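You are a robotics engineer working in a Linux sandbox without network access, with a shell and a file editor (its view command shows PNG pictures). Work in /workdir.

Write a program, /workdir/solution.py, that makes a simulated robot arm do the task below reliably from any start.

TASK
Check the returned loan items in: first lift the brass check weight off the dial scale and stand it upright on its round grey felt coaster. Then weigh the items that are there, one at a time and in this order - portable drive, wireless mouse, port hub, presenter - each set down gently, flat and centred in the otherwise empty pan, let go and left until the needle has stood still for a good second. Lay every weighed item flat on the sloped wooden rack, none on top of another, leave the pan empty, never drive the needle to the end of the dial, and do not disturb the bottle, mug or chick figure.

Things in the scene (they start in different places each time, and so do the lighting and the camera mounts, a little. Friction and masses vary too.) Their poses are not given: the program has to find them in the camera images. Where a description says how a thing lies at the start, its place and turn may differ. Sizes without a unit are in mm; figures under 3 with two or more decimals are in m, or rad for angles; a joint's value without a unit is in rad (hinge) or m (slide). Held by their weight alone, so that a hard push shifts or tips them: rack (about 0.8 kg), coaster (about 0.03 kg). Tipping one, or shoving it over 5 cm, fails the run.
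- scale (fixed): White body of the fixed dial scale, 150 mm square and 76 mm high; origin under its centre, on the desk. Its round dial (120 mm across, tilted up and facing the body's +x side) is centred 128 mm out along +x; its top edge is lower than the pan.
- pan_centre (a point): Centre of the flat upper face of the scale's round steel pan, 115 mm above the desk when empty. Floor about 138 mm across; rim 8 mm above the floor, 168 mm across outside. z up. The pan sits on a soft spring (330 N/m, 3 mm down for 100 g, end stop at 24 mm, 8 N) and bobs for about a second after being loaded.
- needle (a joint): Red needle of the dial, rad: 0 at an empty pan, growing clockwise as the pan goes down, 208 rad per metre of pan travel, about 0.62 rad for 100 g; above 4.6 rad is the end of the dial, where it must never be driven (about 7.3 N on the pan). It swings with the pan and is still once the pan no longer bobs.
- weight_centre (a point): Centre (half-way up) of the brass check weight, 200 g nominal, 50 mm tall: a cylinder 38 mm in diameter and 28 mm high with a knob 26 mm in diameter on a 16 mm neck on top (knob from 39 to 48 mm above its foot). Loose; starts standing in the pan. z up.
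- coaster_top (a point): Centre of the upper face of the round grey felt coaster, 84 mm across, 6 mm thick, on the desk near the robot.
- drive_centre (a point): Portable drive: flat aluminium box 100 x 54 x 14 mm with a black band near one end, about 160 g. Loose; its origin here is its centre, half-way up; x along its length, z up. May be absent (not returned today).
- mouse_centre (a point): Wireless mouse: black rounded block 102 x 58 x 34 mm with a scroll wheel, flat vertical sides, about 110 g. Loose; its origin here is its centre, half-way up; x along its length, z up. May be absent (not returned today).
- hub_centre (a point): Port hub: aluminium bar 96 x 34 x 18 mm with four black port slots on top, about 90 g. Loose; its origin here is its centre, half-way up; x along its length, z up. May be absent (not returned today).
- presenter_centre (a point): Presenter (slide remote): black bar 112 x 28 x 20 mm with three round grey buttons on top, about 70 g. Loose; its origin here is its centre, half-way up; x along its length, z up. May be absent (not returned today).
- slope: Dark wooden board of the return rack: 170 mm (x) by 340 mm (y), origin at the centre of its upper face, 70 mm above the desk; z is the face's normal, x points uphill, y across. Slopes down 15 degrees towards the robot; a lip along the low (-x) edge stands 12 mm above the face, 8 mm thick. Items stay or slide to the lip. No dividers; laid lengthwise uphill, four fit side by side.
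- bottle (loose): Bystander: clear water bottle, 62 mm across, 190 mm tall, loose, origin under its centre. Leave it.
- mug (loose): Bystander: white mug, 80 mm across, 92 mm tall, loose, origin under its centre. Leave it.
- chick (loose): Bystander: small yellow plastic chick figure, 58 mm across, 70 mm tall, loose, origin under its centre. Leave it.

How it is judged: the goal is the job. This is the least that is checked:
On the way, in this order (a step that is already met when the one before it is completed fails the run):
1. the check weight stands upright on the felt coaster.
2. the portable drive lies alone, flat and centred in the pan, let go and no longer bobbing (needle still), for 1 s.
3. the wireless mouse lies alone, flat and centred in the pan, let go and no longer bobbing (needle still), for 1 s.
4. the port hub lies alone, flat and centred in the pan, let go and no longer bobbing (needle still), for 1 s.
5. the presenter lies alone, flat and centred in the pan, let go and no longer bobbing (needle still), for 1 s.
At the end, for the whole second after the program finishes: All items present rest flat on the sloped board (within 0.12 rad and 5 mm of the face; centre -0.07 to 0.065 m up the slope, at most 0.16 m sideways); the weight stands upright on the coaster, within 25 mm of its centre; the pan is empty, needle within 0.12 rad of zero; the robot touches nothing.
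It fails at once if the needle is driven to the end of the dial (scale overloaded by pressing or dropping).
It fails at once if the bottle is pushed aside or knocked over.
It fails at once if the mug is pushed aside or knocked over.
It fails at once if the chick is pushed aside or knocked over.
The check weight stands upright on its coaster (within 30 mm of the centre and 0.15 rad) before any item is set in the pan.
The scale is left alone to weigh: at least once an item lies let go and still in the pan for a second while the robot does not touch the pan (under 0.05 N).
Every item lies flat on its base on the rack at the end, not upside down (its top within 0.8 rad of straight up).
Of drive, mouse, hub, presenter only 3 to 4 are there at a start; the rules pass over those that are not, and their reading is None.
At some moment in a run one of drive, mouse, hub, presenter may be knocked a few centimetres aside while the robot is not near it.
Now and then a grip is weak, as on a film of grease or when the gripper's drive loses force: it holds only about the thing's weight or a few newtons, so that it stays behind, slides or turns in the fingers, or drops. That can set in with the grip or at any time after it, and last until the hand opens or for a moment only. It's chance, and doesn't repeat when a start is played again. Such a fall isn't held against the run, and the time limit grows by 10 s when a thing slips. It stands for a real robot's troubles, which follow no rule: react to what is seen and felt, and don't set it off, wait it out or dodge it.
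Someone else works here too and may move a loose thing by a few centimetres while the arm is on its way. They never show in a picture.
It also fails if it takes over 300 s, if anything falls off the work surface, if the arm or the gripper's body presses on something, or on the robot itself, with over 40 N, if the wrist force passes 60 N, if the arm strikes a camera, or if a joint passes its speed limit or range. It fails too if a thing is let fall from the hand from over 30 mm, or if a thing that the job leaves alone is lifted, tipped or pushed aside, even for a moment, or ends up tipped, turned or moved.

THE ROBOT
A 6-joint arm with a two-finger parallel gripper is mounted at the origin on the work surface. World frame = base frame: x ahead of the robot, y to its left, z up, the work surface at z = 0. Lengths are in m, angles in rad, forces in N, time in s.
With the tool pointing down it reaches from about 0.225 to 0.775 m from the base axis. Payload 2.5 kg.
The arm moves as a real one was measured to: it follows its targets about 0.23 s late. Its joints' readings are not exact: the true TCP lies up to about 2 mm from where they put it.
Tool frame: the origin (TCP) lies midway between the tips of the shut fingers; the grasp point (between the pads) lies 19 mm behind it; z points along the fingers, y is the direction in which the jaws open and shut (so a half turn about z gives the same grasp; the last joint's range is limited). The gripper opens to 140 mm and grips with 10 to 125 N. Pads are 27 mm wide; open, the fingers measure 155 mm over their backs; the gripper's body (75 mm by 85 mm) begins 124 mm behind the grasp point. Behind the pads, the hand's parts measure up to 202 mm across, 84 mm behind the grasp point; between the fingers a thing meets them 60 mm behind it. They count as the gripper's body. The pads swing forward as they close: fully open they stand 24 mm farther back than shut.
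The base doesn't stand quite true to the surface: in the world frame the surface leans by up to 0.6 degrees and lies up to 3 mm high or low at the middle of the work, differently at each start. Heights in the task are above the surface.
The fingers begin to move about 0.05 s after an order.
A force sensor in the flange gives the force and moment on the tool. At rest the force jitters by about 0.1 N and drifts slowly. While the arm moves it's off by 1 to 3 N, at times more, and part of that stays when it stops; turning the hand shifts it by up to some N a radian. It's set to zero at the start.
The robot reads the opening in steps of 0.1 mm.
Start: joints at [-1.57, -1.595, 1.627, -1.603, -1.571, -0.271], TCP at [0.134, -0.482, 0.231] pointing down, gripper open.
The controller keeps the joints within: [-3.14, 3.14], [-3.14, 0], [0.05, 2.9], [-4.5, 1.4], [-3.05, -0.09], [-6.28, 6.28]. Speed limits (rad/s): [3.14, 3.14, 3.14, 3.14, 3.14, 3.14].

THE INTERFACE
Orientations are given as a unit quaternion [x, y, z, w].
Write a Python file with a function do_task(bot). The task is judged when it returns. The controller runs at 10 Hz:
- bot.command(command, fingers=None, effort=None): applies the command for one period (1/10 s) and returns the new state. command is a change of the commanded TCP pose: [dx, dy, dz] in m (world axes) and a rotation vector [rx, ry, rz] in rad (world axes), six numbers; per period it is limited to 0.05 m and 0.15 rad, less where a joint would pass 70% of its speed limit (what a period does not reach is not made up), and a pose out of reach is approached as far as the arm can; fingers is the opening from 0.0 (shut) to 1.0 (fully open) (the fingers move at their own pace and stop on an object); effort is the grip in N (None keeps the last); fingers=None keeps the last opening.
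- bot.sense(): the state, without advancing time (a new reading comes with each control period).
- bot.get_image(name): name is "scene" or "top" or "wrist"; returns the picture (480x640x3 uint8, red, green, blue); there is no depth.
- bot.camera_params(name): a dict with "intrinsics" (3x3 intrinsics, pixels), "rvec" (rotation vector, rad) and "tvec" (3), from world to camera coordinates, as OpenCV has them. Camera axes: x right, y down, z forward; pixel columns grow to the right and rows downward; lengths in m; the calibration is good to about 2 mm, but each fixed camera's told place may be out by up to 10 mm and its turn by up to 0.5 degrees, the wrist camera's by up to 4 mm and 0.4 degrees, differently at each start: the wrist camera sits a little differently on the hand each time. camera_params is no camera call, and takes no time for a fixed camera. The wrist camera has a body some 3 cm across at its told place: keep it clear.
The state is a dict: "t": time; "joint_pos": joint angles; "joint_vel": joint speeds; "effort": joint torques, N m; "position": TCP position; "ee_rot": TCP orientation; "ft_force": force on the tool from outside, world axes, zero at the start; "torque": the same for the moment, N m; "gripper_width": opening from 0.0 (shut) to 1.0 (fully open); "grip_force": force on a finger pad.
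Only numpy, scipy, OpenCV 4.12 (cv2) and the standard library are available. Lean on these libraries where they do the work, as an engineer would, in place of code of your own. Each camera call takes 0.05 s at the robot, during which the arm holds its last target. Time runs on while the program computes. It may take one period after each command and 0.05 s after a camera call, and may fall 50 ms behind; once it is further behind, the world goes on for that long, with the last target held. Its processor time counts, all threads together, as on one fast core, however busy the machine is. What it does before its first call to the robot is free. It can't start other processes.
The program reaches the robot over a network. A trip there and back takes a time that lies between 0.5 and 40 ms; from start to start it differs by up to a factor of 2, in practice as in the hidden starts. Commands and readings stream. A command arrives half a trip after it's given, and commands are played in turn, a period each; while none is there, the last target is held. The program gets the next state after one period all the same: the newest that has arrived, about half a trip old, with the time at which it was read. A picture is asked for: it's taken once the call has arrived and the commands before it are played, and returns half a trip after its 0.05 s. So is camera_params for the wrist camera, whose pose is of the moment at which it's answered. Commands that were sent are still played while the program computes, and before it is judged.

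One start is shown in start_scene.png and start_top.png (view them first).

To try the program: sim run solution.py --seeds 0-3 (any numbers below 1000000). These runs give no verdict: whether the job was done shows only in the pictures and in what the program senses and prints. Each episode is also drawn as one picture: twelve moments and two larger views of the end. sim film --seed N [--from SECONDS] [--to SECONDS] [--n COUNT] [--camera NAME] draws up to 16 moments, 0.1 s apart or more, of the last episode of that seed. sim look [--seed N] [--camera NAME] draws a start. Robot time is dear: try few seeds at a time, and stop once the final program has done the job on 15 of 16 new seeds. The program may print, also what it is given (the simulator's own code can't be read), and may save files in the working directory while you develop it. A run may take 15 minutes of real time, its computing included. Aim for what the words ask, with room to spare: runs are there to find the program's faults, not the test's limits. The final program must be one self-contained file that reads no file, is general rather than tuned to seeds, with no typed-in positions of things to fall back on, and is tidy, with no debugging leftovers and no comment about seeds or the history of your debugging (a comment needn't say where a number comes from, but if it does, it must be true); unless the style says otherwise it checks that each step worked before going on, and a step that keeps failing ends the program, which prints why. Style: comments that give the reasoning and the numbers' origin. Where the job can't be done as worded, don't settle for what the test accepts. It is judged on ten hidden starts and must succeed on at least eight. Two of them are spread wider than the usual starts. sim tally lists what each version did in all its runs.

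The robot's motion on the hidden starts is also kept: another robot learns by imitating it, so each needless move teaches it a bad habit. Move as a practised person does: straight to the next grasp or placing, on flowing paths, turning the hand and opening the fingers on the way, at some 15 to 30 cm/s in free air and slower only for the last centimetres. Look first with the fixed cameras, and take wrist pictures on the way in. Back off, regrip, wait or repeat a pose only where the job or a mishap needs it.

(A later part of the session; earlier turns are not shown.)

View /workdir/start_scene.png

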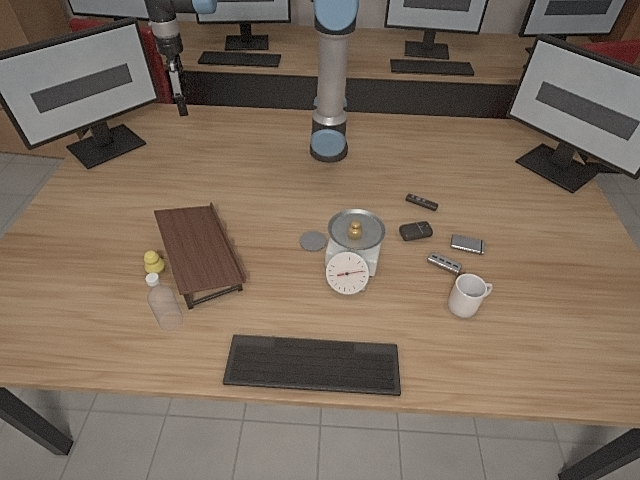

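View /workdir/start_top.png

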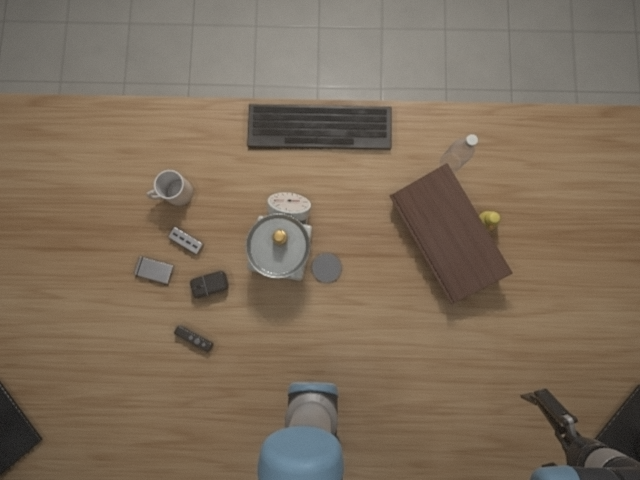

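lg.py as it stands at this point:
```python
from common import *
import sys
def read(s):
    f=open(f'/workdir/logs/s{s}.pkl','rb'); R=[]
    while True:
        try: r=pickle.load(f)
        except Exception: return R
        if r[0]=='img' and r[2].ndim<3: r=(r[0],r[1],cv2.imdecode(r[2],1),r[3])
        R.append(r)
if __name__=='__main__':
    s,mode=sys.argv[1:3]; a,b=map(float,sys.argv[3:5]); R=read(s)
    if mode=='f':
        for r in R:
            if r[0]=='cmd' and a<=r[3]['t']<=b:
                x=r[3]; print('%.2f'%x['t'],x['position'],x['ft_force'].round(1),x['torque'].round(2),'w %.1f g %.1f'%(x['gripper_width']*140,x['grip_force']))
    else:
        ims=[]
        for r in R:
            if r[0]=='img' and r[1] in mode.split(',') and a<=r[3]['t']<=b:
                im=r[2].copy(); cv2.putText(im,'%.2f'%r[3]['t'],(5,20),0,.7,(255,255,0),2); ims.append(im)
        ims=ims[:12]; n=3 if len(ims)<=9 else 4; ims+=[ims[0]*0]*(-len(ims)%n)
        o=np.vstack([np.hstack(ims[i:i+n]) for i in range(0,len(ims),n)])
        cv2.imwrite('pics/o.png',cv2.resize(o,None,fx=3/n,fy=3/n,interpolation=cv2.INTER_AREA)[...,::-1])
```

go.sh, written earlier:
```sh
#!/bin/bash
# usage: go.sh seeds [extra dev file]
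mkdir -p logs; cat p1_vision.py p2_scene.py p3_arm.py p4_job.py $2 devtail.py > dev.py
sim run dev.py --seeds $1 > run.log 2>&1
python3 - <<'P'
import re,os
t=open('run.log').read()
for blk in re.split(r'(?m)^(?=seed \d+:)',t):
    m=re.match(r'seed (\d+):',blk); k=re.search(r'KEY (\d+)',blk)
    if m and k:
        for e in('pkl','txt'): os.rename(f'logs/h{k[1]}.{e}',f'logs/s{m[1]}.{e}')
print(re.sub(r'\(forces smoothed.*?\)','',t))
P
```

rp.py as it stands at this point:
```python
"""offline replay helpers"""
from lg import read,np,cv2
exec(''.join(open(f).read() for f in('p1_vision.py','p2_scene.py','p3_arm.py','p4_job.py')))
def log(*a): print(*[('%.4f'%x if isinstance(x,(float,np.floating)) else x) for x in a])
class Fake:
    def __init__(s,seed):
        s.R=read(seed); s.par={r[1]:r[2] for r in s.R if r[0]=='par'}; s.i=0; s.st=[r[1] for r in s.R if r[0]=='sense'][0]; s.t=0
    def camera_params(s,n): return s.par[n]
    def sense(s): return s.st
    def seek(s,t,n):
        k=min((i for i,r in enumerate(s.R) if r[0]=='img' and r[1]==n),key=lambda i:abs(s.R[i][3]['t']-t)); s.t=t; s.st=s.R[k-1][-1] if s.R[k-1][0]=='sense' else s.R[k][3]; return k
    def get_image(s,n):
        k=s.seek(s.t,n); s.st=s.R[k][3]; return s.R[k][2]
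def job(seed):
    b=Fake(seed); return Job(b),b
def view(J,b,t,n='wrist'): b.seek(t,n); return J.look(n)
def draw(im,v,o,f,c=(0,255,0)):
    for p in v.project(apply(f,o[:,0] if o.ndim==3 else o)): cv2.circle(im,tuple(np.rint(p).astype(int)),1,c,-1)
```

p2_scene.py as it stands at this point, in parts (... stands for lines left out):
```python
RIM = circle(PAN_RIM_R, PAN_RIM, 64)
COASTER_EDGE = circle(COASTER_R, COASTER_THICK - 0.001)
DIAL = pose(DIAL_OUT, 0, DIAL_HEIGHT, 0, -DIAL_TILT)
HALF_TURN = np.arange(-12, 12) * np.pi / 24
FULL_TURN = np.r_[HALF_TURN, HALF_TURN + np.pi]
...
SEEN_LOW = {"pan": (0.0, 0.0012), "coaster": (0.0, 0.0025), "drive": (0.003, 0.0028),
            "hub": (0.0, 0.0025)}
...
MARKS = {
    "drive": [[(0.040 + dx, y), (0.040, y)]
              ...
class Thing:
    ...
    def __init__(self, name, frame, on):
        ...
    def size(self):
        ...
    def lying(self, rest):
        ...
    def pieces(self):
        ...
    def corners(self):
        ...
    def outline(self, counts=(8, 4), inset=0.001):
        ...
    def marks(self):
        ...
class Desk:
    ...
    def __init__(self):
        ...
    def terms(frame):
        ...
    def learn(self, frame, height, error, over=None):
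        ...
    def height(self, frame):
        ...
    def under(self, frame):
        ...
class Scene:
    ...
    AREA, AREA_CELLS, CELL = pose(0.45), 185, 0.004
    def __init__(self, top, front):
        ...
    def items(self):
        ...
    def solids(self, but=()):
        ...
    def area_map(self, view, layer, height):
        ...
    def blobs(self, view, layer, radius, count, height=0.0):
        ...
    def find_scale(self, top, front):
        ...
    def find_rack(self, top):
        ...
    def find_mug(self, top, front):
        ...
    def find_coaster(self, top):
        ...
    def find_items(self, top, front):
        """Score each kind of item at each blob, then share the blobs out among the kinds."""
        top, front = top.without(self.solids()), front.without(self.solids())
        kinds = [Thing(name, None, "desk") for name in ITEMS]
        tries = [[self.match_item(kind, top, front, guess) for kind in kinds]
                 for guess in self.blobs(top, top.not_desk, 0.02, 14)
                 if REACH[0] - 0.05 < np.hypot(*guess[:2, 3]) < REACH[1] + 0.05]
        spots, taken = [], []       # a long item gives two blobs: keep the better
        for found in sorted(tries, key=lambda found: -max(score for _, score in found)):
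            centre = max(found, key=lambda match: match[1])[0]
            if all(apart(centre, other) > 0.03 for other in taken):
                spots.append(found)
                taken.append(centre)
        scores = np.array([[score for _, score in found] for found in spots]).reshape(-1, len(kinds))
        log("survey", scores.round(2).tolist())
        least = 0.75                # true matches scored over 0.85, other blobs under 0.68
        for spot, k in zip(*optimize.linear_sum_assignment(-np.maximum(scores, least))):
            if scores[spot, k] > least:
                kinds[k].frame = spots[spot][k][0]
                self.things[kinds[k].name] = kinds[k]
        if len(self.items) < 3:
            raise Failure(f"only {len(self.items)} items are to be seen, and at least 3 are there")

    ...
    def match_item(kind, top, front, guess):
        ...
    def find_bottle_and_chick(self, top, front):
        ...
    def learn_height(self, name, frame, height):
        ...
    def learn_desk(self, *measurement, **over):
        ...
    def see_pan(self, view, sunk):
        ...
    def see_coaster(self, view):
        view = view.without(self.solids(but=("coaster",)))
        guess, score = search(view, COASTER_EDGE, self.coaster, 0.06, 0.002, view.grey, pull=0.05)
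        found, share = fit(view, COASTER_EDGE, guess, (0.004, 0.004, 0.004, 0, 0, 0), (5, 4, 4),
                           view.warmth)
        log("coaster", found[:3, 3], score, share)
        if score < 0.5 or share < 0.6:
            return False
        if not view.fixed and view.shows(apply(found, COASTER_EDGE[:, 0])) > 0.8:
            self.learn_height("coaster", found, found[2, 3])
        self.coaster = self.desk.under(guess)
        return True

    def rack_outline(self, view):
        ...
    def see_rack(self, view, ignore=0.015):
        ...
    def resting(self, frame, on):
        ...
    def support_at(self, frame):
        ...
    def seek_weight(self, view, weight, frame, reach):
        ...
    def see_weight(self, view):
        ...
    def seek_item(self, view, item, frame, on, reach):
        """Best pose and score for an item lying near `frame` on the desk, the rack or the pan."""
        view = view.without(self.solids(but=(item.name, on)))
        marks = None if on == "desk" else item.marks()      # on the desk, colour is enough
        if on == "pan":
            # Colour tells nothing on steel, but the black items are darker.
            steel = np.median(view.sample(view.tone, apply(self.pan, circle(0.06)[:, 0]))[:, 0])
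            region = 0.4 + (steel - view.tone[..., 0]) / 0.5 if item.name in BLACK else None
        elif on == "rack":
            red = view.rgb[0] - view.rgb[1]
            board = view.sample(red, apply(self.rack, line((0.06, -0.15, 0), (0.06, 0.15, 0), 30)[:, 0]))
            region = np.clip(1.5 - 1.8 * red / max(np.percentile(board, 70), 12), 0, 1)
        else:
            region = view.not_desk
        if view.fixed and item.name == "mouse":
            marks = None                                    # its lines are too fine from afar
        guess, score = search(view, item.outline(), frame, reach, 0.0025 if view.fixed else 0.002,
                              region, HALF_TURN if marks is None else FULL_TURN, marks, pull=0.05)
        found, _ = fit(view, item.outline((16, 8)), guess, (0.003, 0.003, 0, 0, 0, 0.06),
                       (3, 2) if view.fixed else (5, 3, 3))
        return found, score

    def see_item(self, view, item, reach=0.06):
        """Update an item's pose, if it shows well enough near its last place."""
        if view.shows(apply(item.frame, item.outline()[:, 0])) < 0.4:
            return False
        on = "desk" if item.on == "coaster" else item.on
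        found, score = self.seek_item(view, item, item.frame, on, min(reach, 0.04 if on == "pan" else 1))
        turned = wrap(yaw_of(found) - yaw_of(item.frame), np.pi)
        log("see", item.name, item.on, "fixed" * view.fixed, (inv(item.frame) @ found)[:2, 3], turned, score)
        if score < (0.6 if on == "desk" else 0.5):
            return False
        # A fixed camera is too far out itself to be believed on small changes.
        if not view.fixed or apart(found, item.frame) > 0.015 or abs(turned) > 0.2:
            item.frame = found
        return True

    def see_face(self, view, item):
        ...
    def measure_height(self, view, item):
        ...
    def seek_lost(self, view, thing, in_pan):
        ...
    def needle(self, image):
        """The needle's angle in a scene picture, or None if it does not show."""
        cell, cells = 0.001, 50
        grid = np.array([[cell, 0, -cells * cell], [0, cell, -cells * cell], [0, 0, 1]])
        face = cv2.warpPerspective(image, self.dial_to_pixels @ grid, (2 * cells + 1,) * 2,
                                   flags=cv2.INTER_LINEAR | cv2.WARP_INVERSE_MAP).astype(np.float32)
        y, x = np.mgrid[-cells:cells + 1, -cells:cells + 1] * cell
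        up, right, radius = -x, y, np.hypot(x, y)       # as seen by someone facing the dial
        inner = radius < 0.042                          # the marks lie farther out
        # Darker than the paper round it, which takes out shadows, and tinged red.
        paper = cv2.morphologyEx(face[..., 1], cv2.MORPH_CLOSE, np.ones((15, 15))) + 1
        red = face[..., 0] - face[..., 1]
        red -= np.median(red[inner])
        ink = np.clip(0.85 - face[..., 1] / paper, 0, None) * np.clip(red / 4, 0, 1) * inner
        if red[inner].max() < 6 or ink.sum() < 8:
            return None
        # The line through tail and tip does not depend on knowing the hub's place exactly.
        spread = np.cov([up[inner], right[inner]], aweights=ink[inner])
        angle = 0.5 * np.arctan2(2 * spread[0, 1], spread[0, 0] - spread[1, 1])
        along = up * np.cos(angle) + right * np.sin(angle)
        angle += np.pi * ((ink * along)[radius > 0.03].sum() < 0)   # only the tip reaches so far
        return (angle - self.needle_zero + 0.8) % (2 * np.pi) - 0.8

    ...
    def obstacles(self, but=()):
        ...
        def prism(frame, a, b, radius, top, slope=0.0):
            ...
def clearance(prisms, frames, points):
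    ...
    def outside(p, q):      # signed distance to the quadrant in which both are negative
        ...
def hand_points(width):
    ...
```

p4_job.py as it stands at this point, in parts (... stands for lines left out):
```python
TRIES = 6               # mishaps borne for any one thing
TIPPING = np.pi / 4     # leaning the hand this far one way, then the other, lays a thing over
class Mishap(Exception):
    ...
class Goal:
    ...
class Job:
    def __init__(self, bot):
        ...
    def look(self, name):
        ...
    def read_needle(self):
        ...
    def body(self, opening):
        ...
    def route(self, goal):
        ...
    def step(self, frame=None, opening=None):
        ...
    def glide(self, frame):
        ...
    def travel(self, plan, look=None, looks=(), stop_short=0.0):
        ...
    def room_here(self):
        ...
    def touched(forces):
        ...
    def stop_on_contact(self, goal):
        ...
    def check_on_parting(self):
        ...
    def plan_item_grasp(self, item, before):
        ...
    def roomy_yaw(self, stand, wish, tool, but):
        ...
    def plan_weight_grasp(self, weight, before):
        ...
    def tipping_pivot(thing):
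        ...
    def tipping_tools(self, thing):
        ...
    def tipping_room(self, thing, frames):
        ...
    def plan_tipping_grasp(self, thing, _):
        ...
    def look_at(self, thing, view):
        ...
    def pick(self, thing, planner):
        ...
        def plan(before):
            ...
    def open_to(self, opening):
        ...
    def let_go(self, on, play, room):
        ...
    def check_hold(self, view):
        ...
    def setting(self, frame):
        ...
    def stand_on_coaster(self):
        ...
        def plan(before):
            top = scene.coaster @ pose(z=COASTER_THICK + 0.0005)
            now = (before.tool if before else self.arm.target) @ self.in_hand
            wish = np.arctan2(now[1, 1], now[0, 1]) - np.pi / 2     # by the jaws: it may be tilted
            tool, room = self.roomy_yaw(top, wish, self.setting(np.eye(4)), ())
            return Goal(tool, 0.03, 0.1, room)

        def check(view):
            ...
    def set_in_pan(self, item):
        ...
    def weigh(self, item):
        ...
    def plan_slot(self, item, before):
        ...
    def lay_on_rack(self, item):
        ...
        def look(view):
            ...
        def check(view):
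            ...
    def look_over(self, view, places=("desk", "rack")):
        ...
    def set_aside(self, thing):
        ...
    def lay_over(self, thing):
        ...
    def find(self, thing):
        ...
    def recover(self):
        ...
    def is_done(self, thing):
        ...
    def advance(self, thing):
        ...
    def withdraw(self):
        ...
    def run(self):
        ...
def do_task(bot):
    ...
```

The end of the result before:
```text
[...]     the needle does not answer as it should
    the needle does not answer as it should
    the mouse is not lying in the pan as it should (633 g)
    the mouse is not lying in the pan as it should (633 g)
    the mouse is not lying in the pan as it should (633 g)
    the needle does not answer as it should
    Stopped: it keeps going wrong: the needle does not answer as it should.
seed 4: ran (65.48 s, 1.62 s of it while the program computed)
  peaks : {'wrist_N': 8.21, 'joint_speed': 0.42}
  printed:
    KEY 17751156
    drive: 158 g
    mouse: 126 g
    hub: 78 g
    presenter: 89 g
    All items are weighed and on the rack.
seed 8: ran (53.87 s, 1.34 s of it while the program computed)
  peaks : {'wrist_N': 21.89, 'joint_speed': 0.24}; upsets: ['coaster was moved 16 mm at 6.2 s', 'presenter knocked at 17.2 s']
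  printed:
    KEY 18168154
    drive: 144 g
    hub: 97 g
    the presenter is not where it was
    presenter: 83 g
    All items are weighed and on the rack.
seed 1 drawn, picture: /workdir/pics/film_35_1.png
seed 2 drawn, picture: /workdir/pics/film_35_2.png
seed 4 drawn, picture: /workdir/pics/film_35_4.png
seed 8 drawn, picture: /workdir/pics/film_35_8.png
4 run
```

```bash
cd /workdir; head -60 logs/s2.txt | cut -c1-200; cut -c1-180 logs/s8.txt | grep -v "needle"; python3 - <<'E'
from lg import *
R=[r for r in read(2) if r[0]=='img' and r[1]=='scene']
ims=[cv2.resize(r[2][200:330,240:360],None,fx=4,fy=4,interpolation=cv2.INTER_CUBIC) for r in (R[0],R[1],R[2],R[14])]
cv2.imwrite('pics/o.png',np.hstack(ims)[...,::-1])
E
```

View /workdir/pics/o.png

```text
  0.07 mount [ 0.0016  0.0035 -0.0003] 1.0000
  0.37 weight fixed [(np.float64(0.55), 'base')] [-0.0025 -0.0029]
  0.37 rack fixed [ 0.0007 -0.0032] -0.0156 0.8538 0.9066
  0.68 survey [[0.6700000166893005, 0.5, 1.090000033378601, 0.7799999713897705], [0.38999998569488525, 0.41999998688697815, 0.7300000190734863, 1.090000033378601], [0.7699999809265137, 0.9900000095367
  0.68 cap 0.2590
  0.68 route 0.0000 0.0000 0.1400 0.0600
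  3.33 pan [ 0.5729 -0.0686  0.1098] 0.5243 0.4470
  3.33 height pan 0.0004 0.0000
  3.33 weight  [(np.float64(0.82), 'base')] [-0.0009 -0.    ]
  3.33 aim 0.1287 [-0.0085  0.0009  0.0003] 0.0000 0.0449 None
  3.70 pan [ 0.5724 -0.0683  0.1077] 0.5816 0.5453
  3.70 height pan -0.0017 0.0003
  3.70 weight  [(np.float64(0.87), 'base')] [-0.0008 -0.0008]
  3.70 aim 0.0727 [-0.0013 -0.0006 -0.0009] 0.0000 0.0449 None
  4.90 grip weight 0.0367 18.7020 [ 0.5682 -0.0721  0.117 ]
  4.90 route 0.0420 0.0900 0.1200 0.0420
  6.36 coaster [0.5514 0.0982 0.0002] 0.5896 1.0000
  6.36 aim 0.1249 [ 0.016 -0.014 -0.   ] 0.0000 0.0534 None
  6.36 route 0.0000 0.0000 0.0712 0.0300
  6.83 coaster [ 0.5518  0.0978 -0.0002] 0.6646 1.0000
  6.83 aim 0.0653 [0. 0. 0.] 0.0000 0.0534 None
  7.72 CONTACT 0.0008 [-1.9766 -0.6207  5.2327]
  8.28 zero -0.0088
  8.28 route 0.0580 0.0980 0.1400 0.0520
  9.12 coaster [0.5506 0.0988 0.0038] 0.8561 1.0000
  9.12 height coaster 0.0038 -0.0005
  9.12 weight  [(np.float64(0.9), 'base')] [-0.0001  0.0018]
 10.28 see mouse desk  [ 0.0022 -0.0027] 0.0140 0.7693
 10.28 aim 0.1266 [-0.001  -0.0034  0.0019] 0.0140 0.0984 (0, np.float64(0.0), 0.012)
 10.70 see mouse desk  [-0.0001  0.0002] 0.0017 0.9552
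 10.70 aim 0.0718 [0.0001 0.0002 0.    ] 0.0017 0.0987 (0, np.float64(0.0), 0.012)
 11.90 grip mouse 0.0574 17.3550 [0.3335 0.313  0.0085]
 11.90 route 0.0200 0.0600 0.0500 0.0250
 13.86 hold mouse [(0.7, 0, np.float64(-0.002)), (0.55, -0.25, np.float64(0.002)), (0.57, 0.25, np.float64(-0.006)), (0.55, -0.5, np.float64(-0.01)), (0.48, 0.5, np.float64(-0.01)), (0.55, -0.8, np.fl
 13.86 aim 0.1080 [0. 0. 0.] 0.0000 0.0150 None
 14.32 needle -0.0015 0.0313 0.0175 -1.4095
 14.48 needle -0.0015 0.0228 0.0115 -0.7298
 14.65 needle -0.0026 0.0151 0.0055 -0.5131
 14.81 needle -0.0018 0.0089 -0.0005 -1.2803
 14.97 needle -0.0017 0.0028 -0.0033 -0.8888
 15.14 needle 3.4226 -0.0013 -0.0033 -0.0772
 15.31 needle 0.5725 -0.0020 0.0119 -1.6142
 15.47 needle 0.0761 0.0054 0.0059 0.3780
 15.64 needle -0.0109 0.0063 -0.0001 -0.1746
 15.81 needle -0.0109 0.0024 -0.0025 -1.3962
 15.97 needle 3.3412 -0.0009 -0.0025 -0.3353
 16.14 needle 0.4187 -0.0013 0.0119 -1.7550
 16.31 needle 0.0549 0.0057 0.0059 -0.5876
 16.48 needle -0.0144 0.0064 -0.0001 -1.4712
 16.64 needle -0.0024 0.0024 -0.0026 -1.1640
 16.81 needle 3.3549 -0.0009 -0.0026 -0.8432
 16.98 needle 3.6350 -0.0014 0.0119 -2.1815
 17.14 needle -0.0440 0.0060 0.0128 -1.5883
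 17.31 needle -0.0155 0.0107 0.0128 -1.5520
 17.48 needle 0.0122 0.0122 0.0128 -2.1291
 17.48 touch mouse 0.0160
 18.35 see mouse pan  [-0.0009 -0.0011] -0.0136 0.7597
 18.64 rack fixed [-0.0018  0.0004] -0.0004 0.5583 0.9560
 18.64 see hub desk fixed [-0.0002  0.0001] -0.0029 0.9874
 18.64 see presenter desk fixed [ 0.0004 -0.0005] -0.0043 0.9791
  0.07 mount [-0.0001  0.0021 -0.0012] 0.8433
  0.33 weight fixed [(np.float64(0.6), 'base')] [ 0.002  -0.0107]
  0.33 rack fixed [0.0009 0.0021] -0.0176 0.8102 0.7909
  0.63 survey [[0.5400000214576721, 0.4699999988079071, 0.7599999904632568, 1.090000033378601], [1.0800000429153442, 0.8500000238418579, 0.7599999904632568, 0.4699999988079071], [0
  0.69 cap 0.2344
  0.69 route 0.0000 0.0000 0.1400 0.0600
  3.35 pan [ 0.5916 -0.0186  0.1096] 0.5319 0.7344
  3.35 height pan 0.0010 0.0000
  3.35 weight  [(np.float64(0.86), 'base')] [0.0008 0.0038]
  3.35 aim 0.1310 [0.0007 0.0081 0.0008] 0.0000 0.0441 None
  3.82 pan [ 0.5909 -0.0188  0.1083] 0.5775 0.7647
  3.82 height pan -0.0003 0.0008
  3.82 weight  [(np.float64(0.9), 'base')] [-0.0008 -0.0012]
  3.82 aim 0.0591 [-0.0015 -0.0014 -0.0005] 0.0000 0.0441 None
  4.92 grip weight 0.0365 18.5737 [ 0.593  -0.0269  0.1171]
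  4.92 route 0.0420 0.0900 0.1200 0.0420
  6.48 coaster [0.4238 0.097  0.0002] 0.5157 1.0000
  6.48 aim 0.1210 [0.01  0.012 0.   ] 0.0000 0.0537 None
  6.48 route 0.0000 0.0000 0.0686 0.0300
  6.95 coaster [0.4252 0.0967 0.0004] 0.6368 1.0000
  6.95 aim 0.0624 [0. 0. 0.] 0.0000 0.0537 None
  7.75 CONTACT 0.0016 [-4.0212  0.6823 12.5032]
  8.32 zero -0.0204
  8.32 route 0.0580 0.0980 0.1400 0.0320
  9.08 coaster [0.4254 0.0976 0.0037] 0.8771 1.0000
  9.08 height coaster 0.0037 0.0003
  9.08 weight  [(np.float64(0.93), 'base')] [0.0013 0.0014]
 10.65 see drive desk  [-0.0032  0.0002] 0.0000 1.0000
 10.65 height drive 0.0029 0.0020
 10.65 aim 0.1209 [-0.001   0.0031  0.0023] 0.0000 0.1224 (0, np.float64(0.0), 0.012)
 10.91 see drive desk  [ 0.0016 -0.0011] -0.0035 1.0000
 10.91 height drive 0.0030 0.0025
 10.91 aim 0.0734 [-0.0005 -0.0019  0.0002] -0.0035 0.1215 (0, np.float64(0.0), 0.012)
 12.11 grip drive 0.0530 16.9902 [0.4922 0.5152 0.0051]
 12.11 route 0.0200 0.0600 0.0500 0.0250
 14.53 hold drive [(0.94, 0, np.float64(-0.0))]
 14.53 aim 0.1033 [0. 0. 0.] 0.0000 0.0150 None
 15.81 touch drive 0.0024
 16.62 see drive pan  [-0.0007  0.0004] 0.0002 0.9093
 16.92 rack fixed [-0.0007  0.    ] 0.0113 0.6790 0.9560
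 16.92 see hub desk fixed [0.0004 0.0004] -0.0041 0.9713
 16.92 see presenter desk fixed [0.0004 0.0003] -0.0010 0.9912
 18.39 weigh drive [0.8977 0.8857 0.9018 0.9033 0.8889 0.8886 0.8902 0.8898 0.8856 0.8911]
 18.39 PRINT drive: 144 g
 18.69 grip drive 0.0528 20.7955 [ 0.5909 -0.0188  0.1129]
 18.69 route 0.0300 0.0700 0.0700 0.0250
 20.45 hold drive [(0.95, 0, np.float64(0.0))]
 20.45 rack  [0.0008 0.0013] 0.0101 0.5135 0.9584
 20.45 aim 0.0903 [0.0009 0.0006 0.    ] 0.0101 0.0862 0.1050
 21.77 see hub desk fixed [0.0005 0.    ] -0.0000 0.8832
 21.77 see presenter desk fixed [0.0252 0.063 ] -0.2493 0.4689
 21.77 route 0.0220 0.0620 0.1400 0.0360
 22.43 see drive rack  [-0.0065  0.0017] 0.0019 0.8303
 25.14 see hub desk  [-0.0011  0.0001] 0.0046 0.6938
 25.14 height hub 0.0007 0.0015
 25.14 aim 0.1189 [-0.      0.0011 -0.0002] 0.0046 0.1665 (0, np.float64(0.0), 0.012)
 25.41 see hub desk  [ 0.0002 -0.0001] -0.0043 0.9167
 25.41 height hub 0.0018 0.0012
 25.41 aim 0.0712 [-0.0001 -0.0002  0.0001] -0.0043 0.1662 (0, np.float64(0.0), 0.012)
 26.61 grip hub 0.0331 16.4952 [0.2799 0.3478 0.0061]
 26.61 route 0.0200 0.0600 0.0500 0.0250
 28.73 hold hub [(0.77, 0, np.float64(0.002))]
 28.73 aim 0.1098 [0. 0. 0.] 0.0000 0.0150 None
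 30.01 touch hub 0.0004
 30.92 see hub pan  [-0.0004  0.0008] -0.0119 0.8294
 31.14 rack fixed [-0.0014 -0.0013] -0.0005 0.6787 0.9411
 31.21 see drive rack fixed [ 0.0027 -0.0047] 0.0127 0.5815
 31.21 see presenter desk fixed [0.0254 0.0633] -0.2626 0.4505
 32.67 weigh hub [0.6025 0.6054 0.6168 0.6125 0.6043 0.5985 0.5968 0.5983 0.5956 0.5967 0.596  0.5991 0.5995 0.5956]
 32.67 PRINT hub: 97 g
 32.97 grip hub 0.0328 20.0205 [ 0.5909 -0.0188  0.1176]
 32.97 route 0.0300 0.0700 0.0700 0.0250
 34.83 hold hub [(0.76, 0, np.float64(0.0))]
 34.83 rack  [ 0.0013 -0.0017] 0.0016 0.6639 0.9716
 34.83 see drive rack  [ 0.0029 -0.    ] -0.0020 0.7240
 34.88 aim 0.0952 [-0.0012 -0.0018  0.    ] 0.0016 0.0171 0.0327
 36.15 see presenter desk fixed [0.025  0.0625] -0.2609 0.4721
 36.15 route 0.0260 0.0660 0.1400 0.0380
 36.72 see hub rack  [-0.0066  0.0027] 0.0030 0.7124
 38.78 see presenter desk  [-0.0384  0.0641] 0.2602 0.4352
 38.78 aim 0.1165 [0. 0. 0.] 0.0000 0.0206 (0, np.float64(0.0), 0.012)
 39.04 see presenter desk  [0.0297 0.059 ] 0.2788 0.4967
 39.04 PRINT the presenter is not where it was
 39.51 lost presenter  desk desk base [0.393  0.2476 0.0011] 0.7792
 39.51 lost presenter  desk desk side [0.3931 0.247  0.0011] 0.6871
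 39.60 lost presenter  rack desk base [ 0.3457  0.2578 -0.0992] 0.4979
 39.60 lost presenter  rack desk side [ 0.3892  0.2645 -0.0964] 0.5823
 39.60 found presenter desk base [0.393  0.2476 0.0011] 0.8192
 39.60 route 0.0000 0.0000 0.0430 0.0380
 39.76 see presenter desk  [0.     0.0032] -0.0060 0.7763
 39.76 aim 0.0838 [-0.001  0.003  0.   ] -0.0060 0.0815 (0, np.float64(0.0), 0.012)
 41.56 grip presenter 0.0271 16.1170 [0.3921 0.2506 0.0066]
 41.56 route 0.0320 0.0800 0.0900 0.0490
 43.22 hold presenter [(0.74, 0, np.float64(-0.002))]
 43.22 aim 0.1136 [0. 0. 0.] 0.0000 0.0150 None
 44.72 touch presenter -0.0000
 45.51 see presenter pan  [-0.0001  0.0029] -0.0639 0.7737
 45.73 rack fixed [-0.0028  0.0004] -0.0017 0.6710 0.9483
 45.73 see drive rack fixed [-0.0014 -0.0028] 0.0115 0.5943
 45.73 see hub rack fixed [ 0.0017 -0.0053] 0.0146 0.7567
 47.36 weigh presenter [0.4958 0.4983 0.5    0.5077 0.5144 0.5162 0.5102 0.5103 0.5131 0.5126 0.5113 0.5134 0.5072 0.5094 0.5102]
 47.36 PRINT presenter: 83 g
 47.66 grip presenter 0.0269 19.9465 [ 0.5909 -0.0188  0.1191]
 47.66 route 0.0300 0.0700 0.0700 0.0250
 49.73 hold presenter [(0.81, 0, np.float64(0.0))]
 49.73 rack  [-0.0003 -0.0004] -0.0058 0.6873 0.9404
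 49.73 see drive rack  [-0.0006 -0.0003] 0.0026 0.8355
 49.78 see hub rack  [0.004 0.006] 0.0000 0.3168
 49.78 aim 0.0928 [-0.0004  0.0004  0.    ] -0.0058 0.0170 -0.0256
 52.45 see presenter rack  [0.0009 0.0056] -0.1298 0.7704
 52.51 rack fixed [-0.0069  0.0018] -0.0363 0.3971 0.8005
 52.51 see drive rack fixed [-0.002  -0.0018] 0.0035 0.7727
 52.51 coaster [0.4241 0.0956 0.0003] 0.7956 1.0000
 52.51 weight fixed [(np.float64(0.6), 'base')] [-0.0015 -0.0032]
 52.57 PRINT All items are weighed and on the rack.
```

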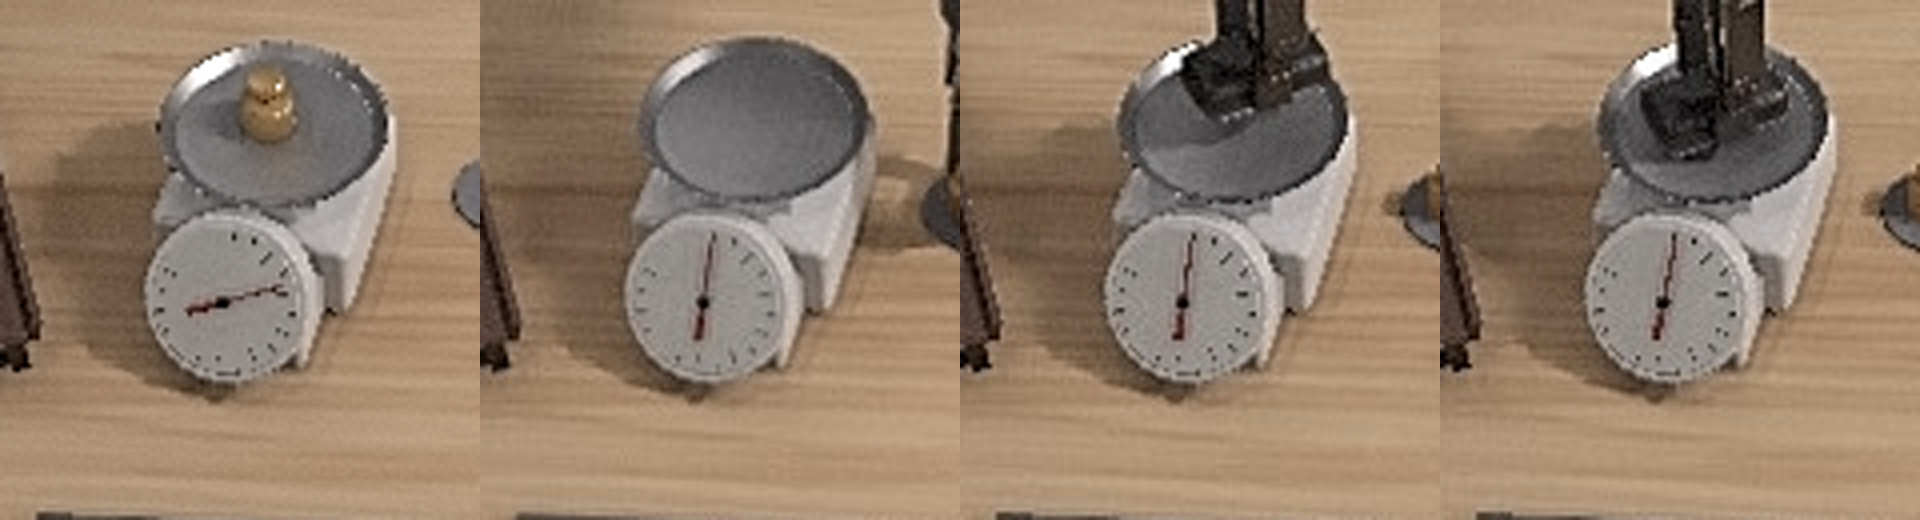

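```bash
cd /workdir; python3 - <<'E'
t=open('p2_scene.py').read()
i=t.index("        along = up * np.cos(angle)"); j=t.index("        return (angle - self.needle_zero")
t=t[:i]+'''        # The tail is thick and ends 30 mm from the black hub; the tip is thin and runs on.
        along = up * np.cos(angle) + right * np.sin(angle)
        hub = np.where(radius < 0.008, cv2.GaussianBlur(face[..., 0], (0, 0), 2), np.inf).argmin()
        along -= along.flat[hub]
        vote = np.sign(along) * np.select([np.abs(along) > 0.034, np.abs(along) > 0.026,
                                           np.abs(along) > 0.008], [2, 0, -1])
        log("vote", (ink * vote).sum() / ink.sum()) if False else None
        angle += np.pi * ((ink * vote).sum() < 0)
'''.replace('        log("vote", (ink * vote).sum() / ink.sum()) if False else None\n','        log("vote", abs((ink * vote).sum() / ink.sum()))\n')+t[j:]
t=t.replace('''        if not view.fixed and view.shows(apply(found, COASTER_EDGE[:, 0])) > 0.8:''','''        if self.things["weight"].on == "hand" and view.shows(apply(found, COASTER_EDGE[:, 0])) > 0.8:''')
t=t.replace('''        turned = wrap(yaw_of(found) - yaw_of(item.frame), np.pi)
        log("see"''','''        if on == "desk" and score < 0.65:       # knocked farther, perhaps: a clear match will do
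            farther = self.seek_item(view, item, item.frame, on, 0.12)
            found, score = farther if farther[1] > max(0.68, score + 0.1) else (found, score)
        turned = wrap(yaw_of(found) - yaw_of(item.frame), np.pi)
        log("see"''')
t=t.replace('''        guess, score = search(view, item.outline(), frame, reach, 0.0025 if view.fixed else 0.002,
                              region, HALF_TURN''','''        cell = 0.003 if reach > 0.09 else 0.0025 if view.fixed else 0.002
        guess, score = search(view, item.outline(), frame, reach, cell,
                              region, HALF_TURN''')
t=t.replace('log("survey", scores.round(2).tolist())','log("survey", scores.max(1).round(2))')
open('p2_scene.py','w').write(t)
t=open('p4_job.py').read()
t=t.replace("COASTER_THICK + 0.0005","COASTER_THICK + 0.0012")
open('p4_job.py','w').write(t)
E
cat > t8.py <<'E'
from rp import *
import rp
for s in (1,2,3,4,5,6,7,8):
    V=[]; rp.log=lambda *a: V.append(a[1]) if a[0]=='vote' else 0
    J,b=job(s); A=[J.scene.needle(r[2]) for r in b.R if r[0]=='img' and r[1]=='scene']
    print(s,len(A),A.count(None),np.round([min(a for a in A if a),max(a for a in A if a)],2),np.round(np.percentile(V,[0,5,50]),2))
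E
python3 t8.py; sed -i '/log("vote"/d' p2_scene.py
```

```text
1 65 0 [0.01 1.31] [0.3  0.32 0.38]
2 157 0 [-0.05  1.16] [0.29 0.33 0.38]
3 87 0 [-0.    1.35] [0.31 0.33 0.37]
4 83 0 [-0.03  1.33] [0.33 0.36 0.41]
5 87 0 [-0.    1.32] [0.39 0.41 0.46]
6 89 0 [-0.    1.33] [0.33 0.34 0.39]
7 67 0 [-0.03  1.24] [0.3  0.32 0.35]
8 65 0 [-0.03  1.33] [0.31 0.34 0.42]
```

```bash
cd /workdir; cat > tip.py <<'E'

def _forget(J,t):
    J.glide(pose(z=.07)@J.arm.target); J.lift=0
    t.on=None; t.fell=True; t.rest='base'; log('FORGET',t.name)
_run=Job.run
def _r(J):
    S=J.scene; w=J.weight
    def planw(t,before):
        side=t.lying('side'); piv=J.tipping_pivot(side)[0]; sec=J.tipping_tools(side)[1]
        return Goal(pose(*t.frame[:3,3],-1.57)@inv(pose(*piv[:2,3]))@sec,.07,.14,.01,.066,.038)
    J.travel(lambda b:Goal(pose(*w.frame[:3,3],-1.3)@pose(z=.07)@DOWN,.02,.07,opening=.066),lambda v:J.look_at(w,v),(.06,))
    g=planw(w,None); J.travel(lambda b:g)
    for i in range(4): J.arm.step(opening=.02)
    w.rest='side'; J.held=w; w.on='hand'; J.held_width=J.arm.width; J.in_hand=inv(J.tipping_tools(w)[0]); J.lift=.04; J.taken=None
    J.set_aside(w); _forget(J,w)
    while not J.is_done(w):
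        try: J.advance(w)
        except Mishap as m: print(m); J.recover()
    for t,n in zip(S.items,PLAN):
        t.rest='top'
        if n==0: t.rest='base'; continue
        fl=Scene.see_face; Scene.see_face=lambda *a:0
        while t.rest!=('side' if n==1 else 'base') or J.held:
            try: J.advance(t)
            except Mishap as m: print('setup',m); J.recover()
        Scene.see_face=fl
        _forget(J,t)
        while not J.is_done(t):
            try: J.advance(t)
            except Mishap as m: print(m); J.recover()
    _run(J)
PLAN=(2,1,2,1)
Job.run=_r
E
./go.sh 6 tip.py; cut -c1-170 logs/s6.txt | grep -vE "needle|route"| head -150
```

```text
seed 6: ran (104.22 s, 1.15 s of it while the program computed)
  peaks : {'wrist_N': 46.21, 'joint_speed': 0.65}; upsets: ['drive knocked at 21.8 s']
  printed:
    KEY 18101866
    the fingers closed to 50 mm on the weight
    setup the drive slipped in the fingers
    the drive has moved in the fingers
    drive: 161 g
    the drive slipped in the fingers
    mouse: 91 g
    the mouse is not lying on the rack as it should
    Stopped: the mouse is nowhere to be seen.
seed 6 drawn, picture: /workdir/pics/film_36_6.png
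1 run

  0.07 mount [ 0.0017  0.002  -0.0042] 1.0000
  0.28 weight fixed [(np.float64(0.44), 'base')] [ 0.008  -0.0052]
  0.28 rack fixed [0.0088 0.0012] -0.0178 0.7752 0.8569
  0.66 survey [1.08 1.01 1.   0.99]
  0.71 cap 0.2566
  3.47 pan [ 0.5559 -0.0044  0.1127] 0.5615 0.5496
  3.47 height pan 0.0041 0.0000
  3.47 weight  [(np.float64(0.87), 'base')] [0.0036 0.0014]
  3.47 aim 0.0553 [0.0053 0.0043 0.0033] 0.0000 0.0150 None
 10.17 CONTACT 0.0025 [-4.2038 -7.7683 37.8417]
 11.97 FORGET weight
 12.08 lost weight  desk desk base [0.3266 0.036  0.003 ] 1.0487
 12.08 lost weight  desk desk side [0.327  0.0349 0.003 ] 1.0753
 12.08 lost weight  rack desk base [ 0.3271  0.086  -0.0378] 0.8044
 12.15 lost weight  rack desk side [ 0.3274  0.0841 -0.0378] 0.7836
 12.15 found weight desk base [0.3266 0.036  0.003 ] 1.0887
 12.31 weight  [(np.float64(0.84), 'base'), (np.float64(0.88), 'side')] [ 0.0005 -0.0002]
 12.31 aim 0.0837 [ 0.0005 -0.0002  0.    ] 0.0000 0.0807 None
 14.81 grip weight 0.0503 16.7659 [0.3273 0.0358 0.0114]
 15.01 PRINT the fingers closed to 50 mm on the weight
 15.43 lost weight  desk desk base [0.3287 0.0382 0.003 ] 0.8117
 15.43 lost weight  desk desk side [0.3296 0.034  0.003 ] 1.0155
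 15.43 lost weight  rack desk base [ 0.3409  0.0498 -0.0387] 0.6573
 15.50 lost weight  rack desk side [ 0.3421  0.0447 -0.0387] 0.7689
 15.50 found weight desk side [0.3296 0.034  0.003 ] 1.0155
 16.37 weight  [(np.float64(0.63), 'base'), (np.float64(0.81), 'side')] [0.0008 0.0056]
 16.37 aim 0.0635 [0.0014 0.0011 0.    ] 0.0000 0.0198 None
 18.47 grip weight 0.0367 18.3472 [0.3311 0.0472 0.0211]
 19.43 coaster [ 0.4289 -0.0867  0.0078] 0.6252 1.0000
 19.43 aim 0.1392 [0.0041 0.0021 0.    ] 0.1309 0.0193 None
 20.70 coaster [ 0.4297 -0.084   0.0032] 0.3428 0.0000
 20.70 aim 0.0618 [0. 0. 0.] 0.0000 0.0193 None
 21.87 zero 0.0078
 22.63 coaster [ 0.4267 -0.0816  0.0042] 0.5280 1.0000
 22.63 weight  [(np.float64(0.9), 'base')] [0.0004 0.0016]
 23.80 see drive desk  [0.0251 0.0639] -0.0077 0.6807
 23.80 aim 0.1345 [ 0.0164  0.0666 -0.    ] -0.0077 0.0876 (0, np.float64(0.0), 0.012)
 24.86 see drive desk  [-0.0009 -0.0036] -0.0042 0.9924
 24.86 aim 0.0592 [-0.0005 -0.0037  0.    ] -0.0042 0.0882 (0, np.float64(0.0), 0.012)
 25.96 grip drive 0.0530 17.5671 [0.4883 0.26   0.0063]
 28.82 see drive desk  [-0.0008  0.0002] -0.0003 0.9811
 28.82 aim 0.0339 [-0.0008  0.0001  0.    ] -0.0003 0.0268 None
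 31.32 grip drive 0.0988 17.1832 [0.4558 0.2487 0.0102]
 35.38 see drive desk  [-0.0002  0.0013] 0.0087 0.9917
 35.38 aim 0.0731 [-0.0003  0.0013  0.    ] 0.0087 0.0123 None
 38.08 grip drive 0.0988 18.0331 [0.4554 0.25   0.0301]
 38.58 PRINT setup the drive slipped in the fingers
 40.58 FORGET drive
 40.69 lost drive  desk desk base [0.4646 0.2327 0.0032] 0.5644
 40.74 lost drive  desk desk side [0.4564 0.249  0.0032] 0.9992
 40.74 lost drive  rack desk base [ 0.4494  0.1746 -0.0583] 0.5016
 40.74 lost drive  rack desk side [ 0.4773  0.1819 -0.0569] 0.8367
 40.74 found drive desk side [0.4564 0.249  0.0032] 0.9992
 40.90 see drive desk  [0.0001 0.    ] -0.0013 0.9989
 40.90 aim 0.1168 [0.     0.0001 0.    ] -0.0013 0.0104 None
 41.46 see drive desk  [-0.0002 -0.0005] 0.0063 0.9896
 41.46 aim 0.0724 [-0.0001 -0.0006  0.    ] 0.0063 0.0099 None
 42.66 grip drive 0.0989 17.2469 [0.4566 0.2478 0.0302]
 46.62 see drive desk  [0.0053 0.0008] 0.0084 0.7446
 46.62 aim 0.0444 [0.0051 0.0015 0.    ] 0.0084 0.1070 (0, np.float64(0.0), 0.012)
 49.22 grip drive 0.0530 17.4604 [0.4616 0.2504 0.0062]
 50.78 hold drive [(0.77, 0, np.float64(-0.006))]
 50.78 PRINT the drive has moved in the fingers
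 50.78 aim 0.1056 [ 0.0053 -0.0029  0.    ] 0.0000 0.0150 None
 52.62 touch drive -0.0002
 53.41 see drive pan  [0.0009 0.0006] -0.0159 0.8919
 53.62 rack fixed [-0.0009  0.0001] 0.0025 0.5734 0.8011
 53.62 see mouse desk fixed [ 0.0002 -0.0008] 0.0038 0.9931
 53.62 see hub desk fixed [-0.0001 -0.0013] -0.0039 0.8685
 53.62 see presenter desk fixed [ 0.0011 -0.001 ] 0.0096 0.8893
 55.12 weigh drive [0.9932 1.0048 0.9944 0.9945 0.9924 0.9926 0.9922 0.9904 0.9934 0.9933 0.9929]
 55.12 PRINT drive: 161 g
 55.42 grip drive 0.0528 20.7239 [ 0.5611 -0.007   0.1162]
 55.82 PRINT the drive slipped in the fingers
 56.63 lost drive  pan pan base [ 0.5552 -0.0038  0.1153] 0.9236
 56.63 lost drive  pan pan side [ 0.6047 -0.0383  0.1153] 0.6845
 56.63 found drive pan base [ 0.5552 -0.0038  0.1137] 0.9636
 56.79 see drive pan  [-0.0006  0.0004] 0.0045 0.9842
 56.79 face drive 1.0000
 56.79 aim 0.0426 [-0.0003  0.0006  0.    ] 0.0045 0.0424 (0, np.float64(0.0), 0.012)
 58.19 grip drive 0.0528 20.6215 [ 0.5548 -0.0029  0.1165]
 59.75 hold drive [(0.76, 0, np.float64(0.002))]
 59.75 rack  [ 0.0012 -0.0003] 0.0280 0.4566 0.6067
 59.75 aim 0.0920 [-0.0018  0.0011  0.    ] 0.0280 0.0686 0.1050
 61.01 see mouse desk fixed [ 0.0001 -0.0008] 0.0043 0.9926
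 61.01 see hub desk fixed [-0.0001 -0.0013] -0.0012 0.8773
 61.01 see presenter desk fixed [ 0.0011 -0.0016] 0.0094 0.8836
 61.57 see drive rack  [-0.0037  0.0014] -0.0106 0.7538
 64.12 see mouse desk  [0.004  0.0037] 0.0192 0.9533
 64.12 aim 0.1184 [0.0033 0.0043 0.    ] 0.0192 0.2234 (0, np.float64(0.0), 0.012)
 64.48 see mouse desk  [-0.0006  0.    ] 0.0004 0.9887
 64.48 aim 0.0597 [-0.0006 -0.0001  0.    ] 0.0004 0.2240 (0, np.float64(0.0), 0.012)
 65.68 grip mouse 0.0574 17.2744 [0.2821 0.3201 0.0104]
 68.65 see mouse desk  [-0.0009  0.0009] 0.0097 0.9706
 68.65 aim 0.0614 [-0.001   0.0005  0.    ] 0.0097 0.0583 None
 71.25 grip mouse 0.1015 17.4925 [0.317  0.3132 0.0095]
 74.05 CONTACT 0.0030 [-8.0575 -8.5064 14.2067]
 75.85 FORGET mouse
 75.97 lost mouse  desk desk base [0.3138 0.3232 0.0029] 0.8281
 75.97 lost mouse  desk desk side [0.3118 0.3253 0.0029] 0.9107
 76.03 lost mouse  rack desk base [ 0.3088  0.3717 -0.1216] 0.7489
 76.03 lost mouse  rack desk side [ 0.3137  0.3565 -0.1174] 0.7120
 76.03 found mouse desk side [0.3118 0.3253 0.0029] 0.9107
 76.20 see mouse desk  [ 0.0001 -0.0043] -0.0864 0.9258
 76.20 aim 0.0780 [ 0.0013 -0.0041  0.    ] -0.0864 0.0593 None
 79.50 grip mouse 0.1015 17.5497 [0.3186 0.3116 0.0215]
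 83.57 see mouse desk  [-0.0006 -0.0021] 0.0131 0.7041
 83.57 aim 0.0599 [ 0.0003 -0.0022  0.    ] 0.0131 0.2058 (0, np.float64(0.0), 0.012)
 86.17 grip mouse 0.0574 17.4618 [0.3144 0.3199 0.0105]
 88.03 hold mouse [(0.79, 0, np.float64(0.0))]
 88.03 aim 0.1156 [0. 0. 0.] 0.0000 0.0150 None
 89.88 touch mouse -0.0014
 90.70 see mouse pan  [0.0013 0.0001] -0.0100 0.9169
 90.92 rack fixed [-0.0021  0.0005] -0.0260 0.5926 0.7929
 90.92 see drive rack fixed [0.0009 0.0017] 0.0084 0.7152
 90.92 see hub desk fixed [-0.0001 -0.0013] -0.0035 0.8683
 90.97 see presenter desk fixed [ 0.0011 -0.0016] 0.0096 0.8903
 92.42 weigh mouse [0.5809 0.5758 0.5654 0.5647 0.5634 0.5612 0.563  0.5634 0.5679 0.5645 0.5632 0.5646 0.5629 0.5636]
 92.42 PRINT mouse: 91 g
 93.22 grip mouse 0.0572 21.6552 [ 0.5558 -0.0041  0.1229]
 94.88 hold mouse [(0.79, 0, np.float64(0.0))]
 94.88 rack  [-0.0036  0.0006] -0.0303 0.6492 0.9621
 94.88 see drive rack  [-0.0093  0.0008] 0.0274 0.6185
 94.88 aim 0.0927 [0.     0.0033 0.    ] -0.0303 0.0156 0.0204
 96.14 see hub desk fixed [-0.0002 -0.0012] -0.0016 0.8790
 96.14 see presenter desk fixed [ 0.0011 -0.0016] 0.0083 0.8921
 96.44 grip mouse 0.0573 17.2019 [ 0.5281 -0.294   0.0737]
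 97.01 see mouse hand  [-0.002  0.004] -0.4046 0.3312
 97.01 PRINT the mouse is not lying on the rack as it should
 97.43 lost mouse  desk rack base [ 0.5263 -0.255   0.0033] 0.3705
 97.43 lost mouse  desk desk side [ 0.5051 -0.245   0.0033] 0.4083
 97.43 lost mouse  rack rack base [ 0.5415 -0.2996  0.0678] 0.6304
 97.49 lost mouse  rack rack side [ 0.5321 -0.2868  0.0636] 0.5898
 97.60 lost mouse fixed rack rack base [ 0.4721 -0.4057  0.0856] 0.2667
 97.60 lost mouse fixed rack rack side [ 0.4049 -0.4212  0.0817] 0.2917
 97.60 lost mouse fixed rack rack base [ 0.633  -0.2423  0.0643] 0.2879
 97.60 lost mouse fixed rack rack side [ 0.64   -0.2337  0.063 ] 0.3148
 99.12 lost mouse  desk desk base [ 0.5109 -0.2096  0.0033] 0.4089
 99.12 lost mouse  desk desk side [ 0.5378 -0.1894  0.0033] 0.4317
 99.17 lost mouse  rack rack base [ 0.5514 -0.3006  0.0691] 0.5481
 99.17 lost mouse  rack rack side [ 0.5618 -0.3187  0.0747] 0.5474
102.74 lost mouse fixed rack rack base [ 0.4123 -0.4197  0.0822] 0.2383
102.74 lost mouse fixed rack rack side [ 0.4041 -0.4215  0.0817] 0.2444
102.80 lost mouse fixed rack rack base [ 0.6003 -0.2549  0.0636] 0.4175
102.80 lost mouse fixed rack rack side [ 0.5855 -0.2646  0.0643] 0.4329
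102.86 lost mouse fixed rack rack base [ 0.4318 -0.3227  0.0609] 0.2331
102.92 lost mouse fixed rack rack side [ 0.4559 -0.3037  0.059 ] 0.2567
102.92 lost mouse fixed rack rack base [ 0.6045 -0.2343  0.0591] 0.3983
102.92 lost mouse fixed rack rack side [ 0.6208 -0.2267  0.0591] 0.4091
102.92 PRINT Stopped: the mouse is nowhere to be seen.
```

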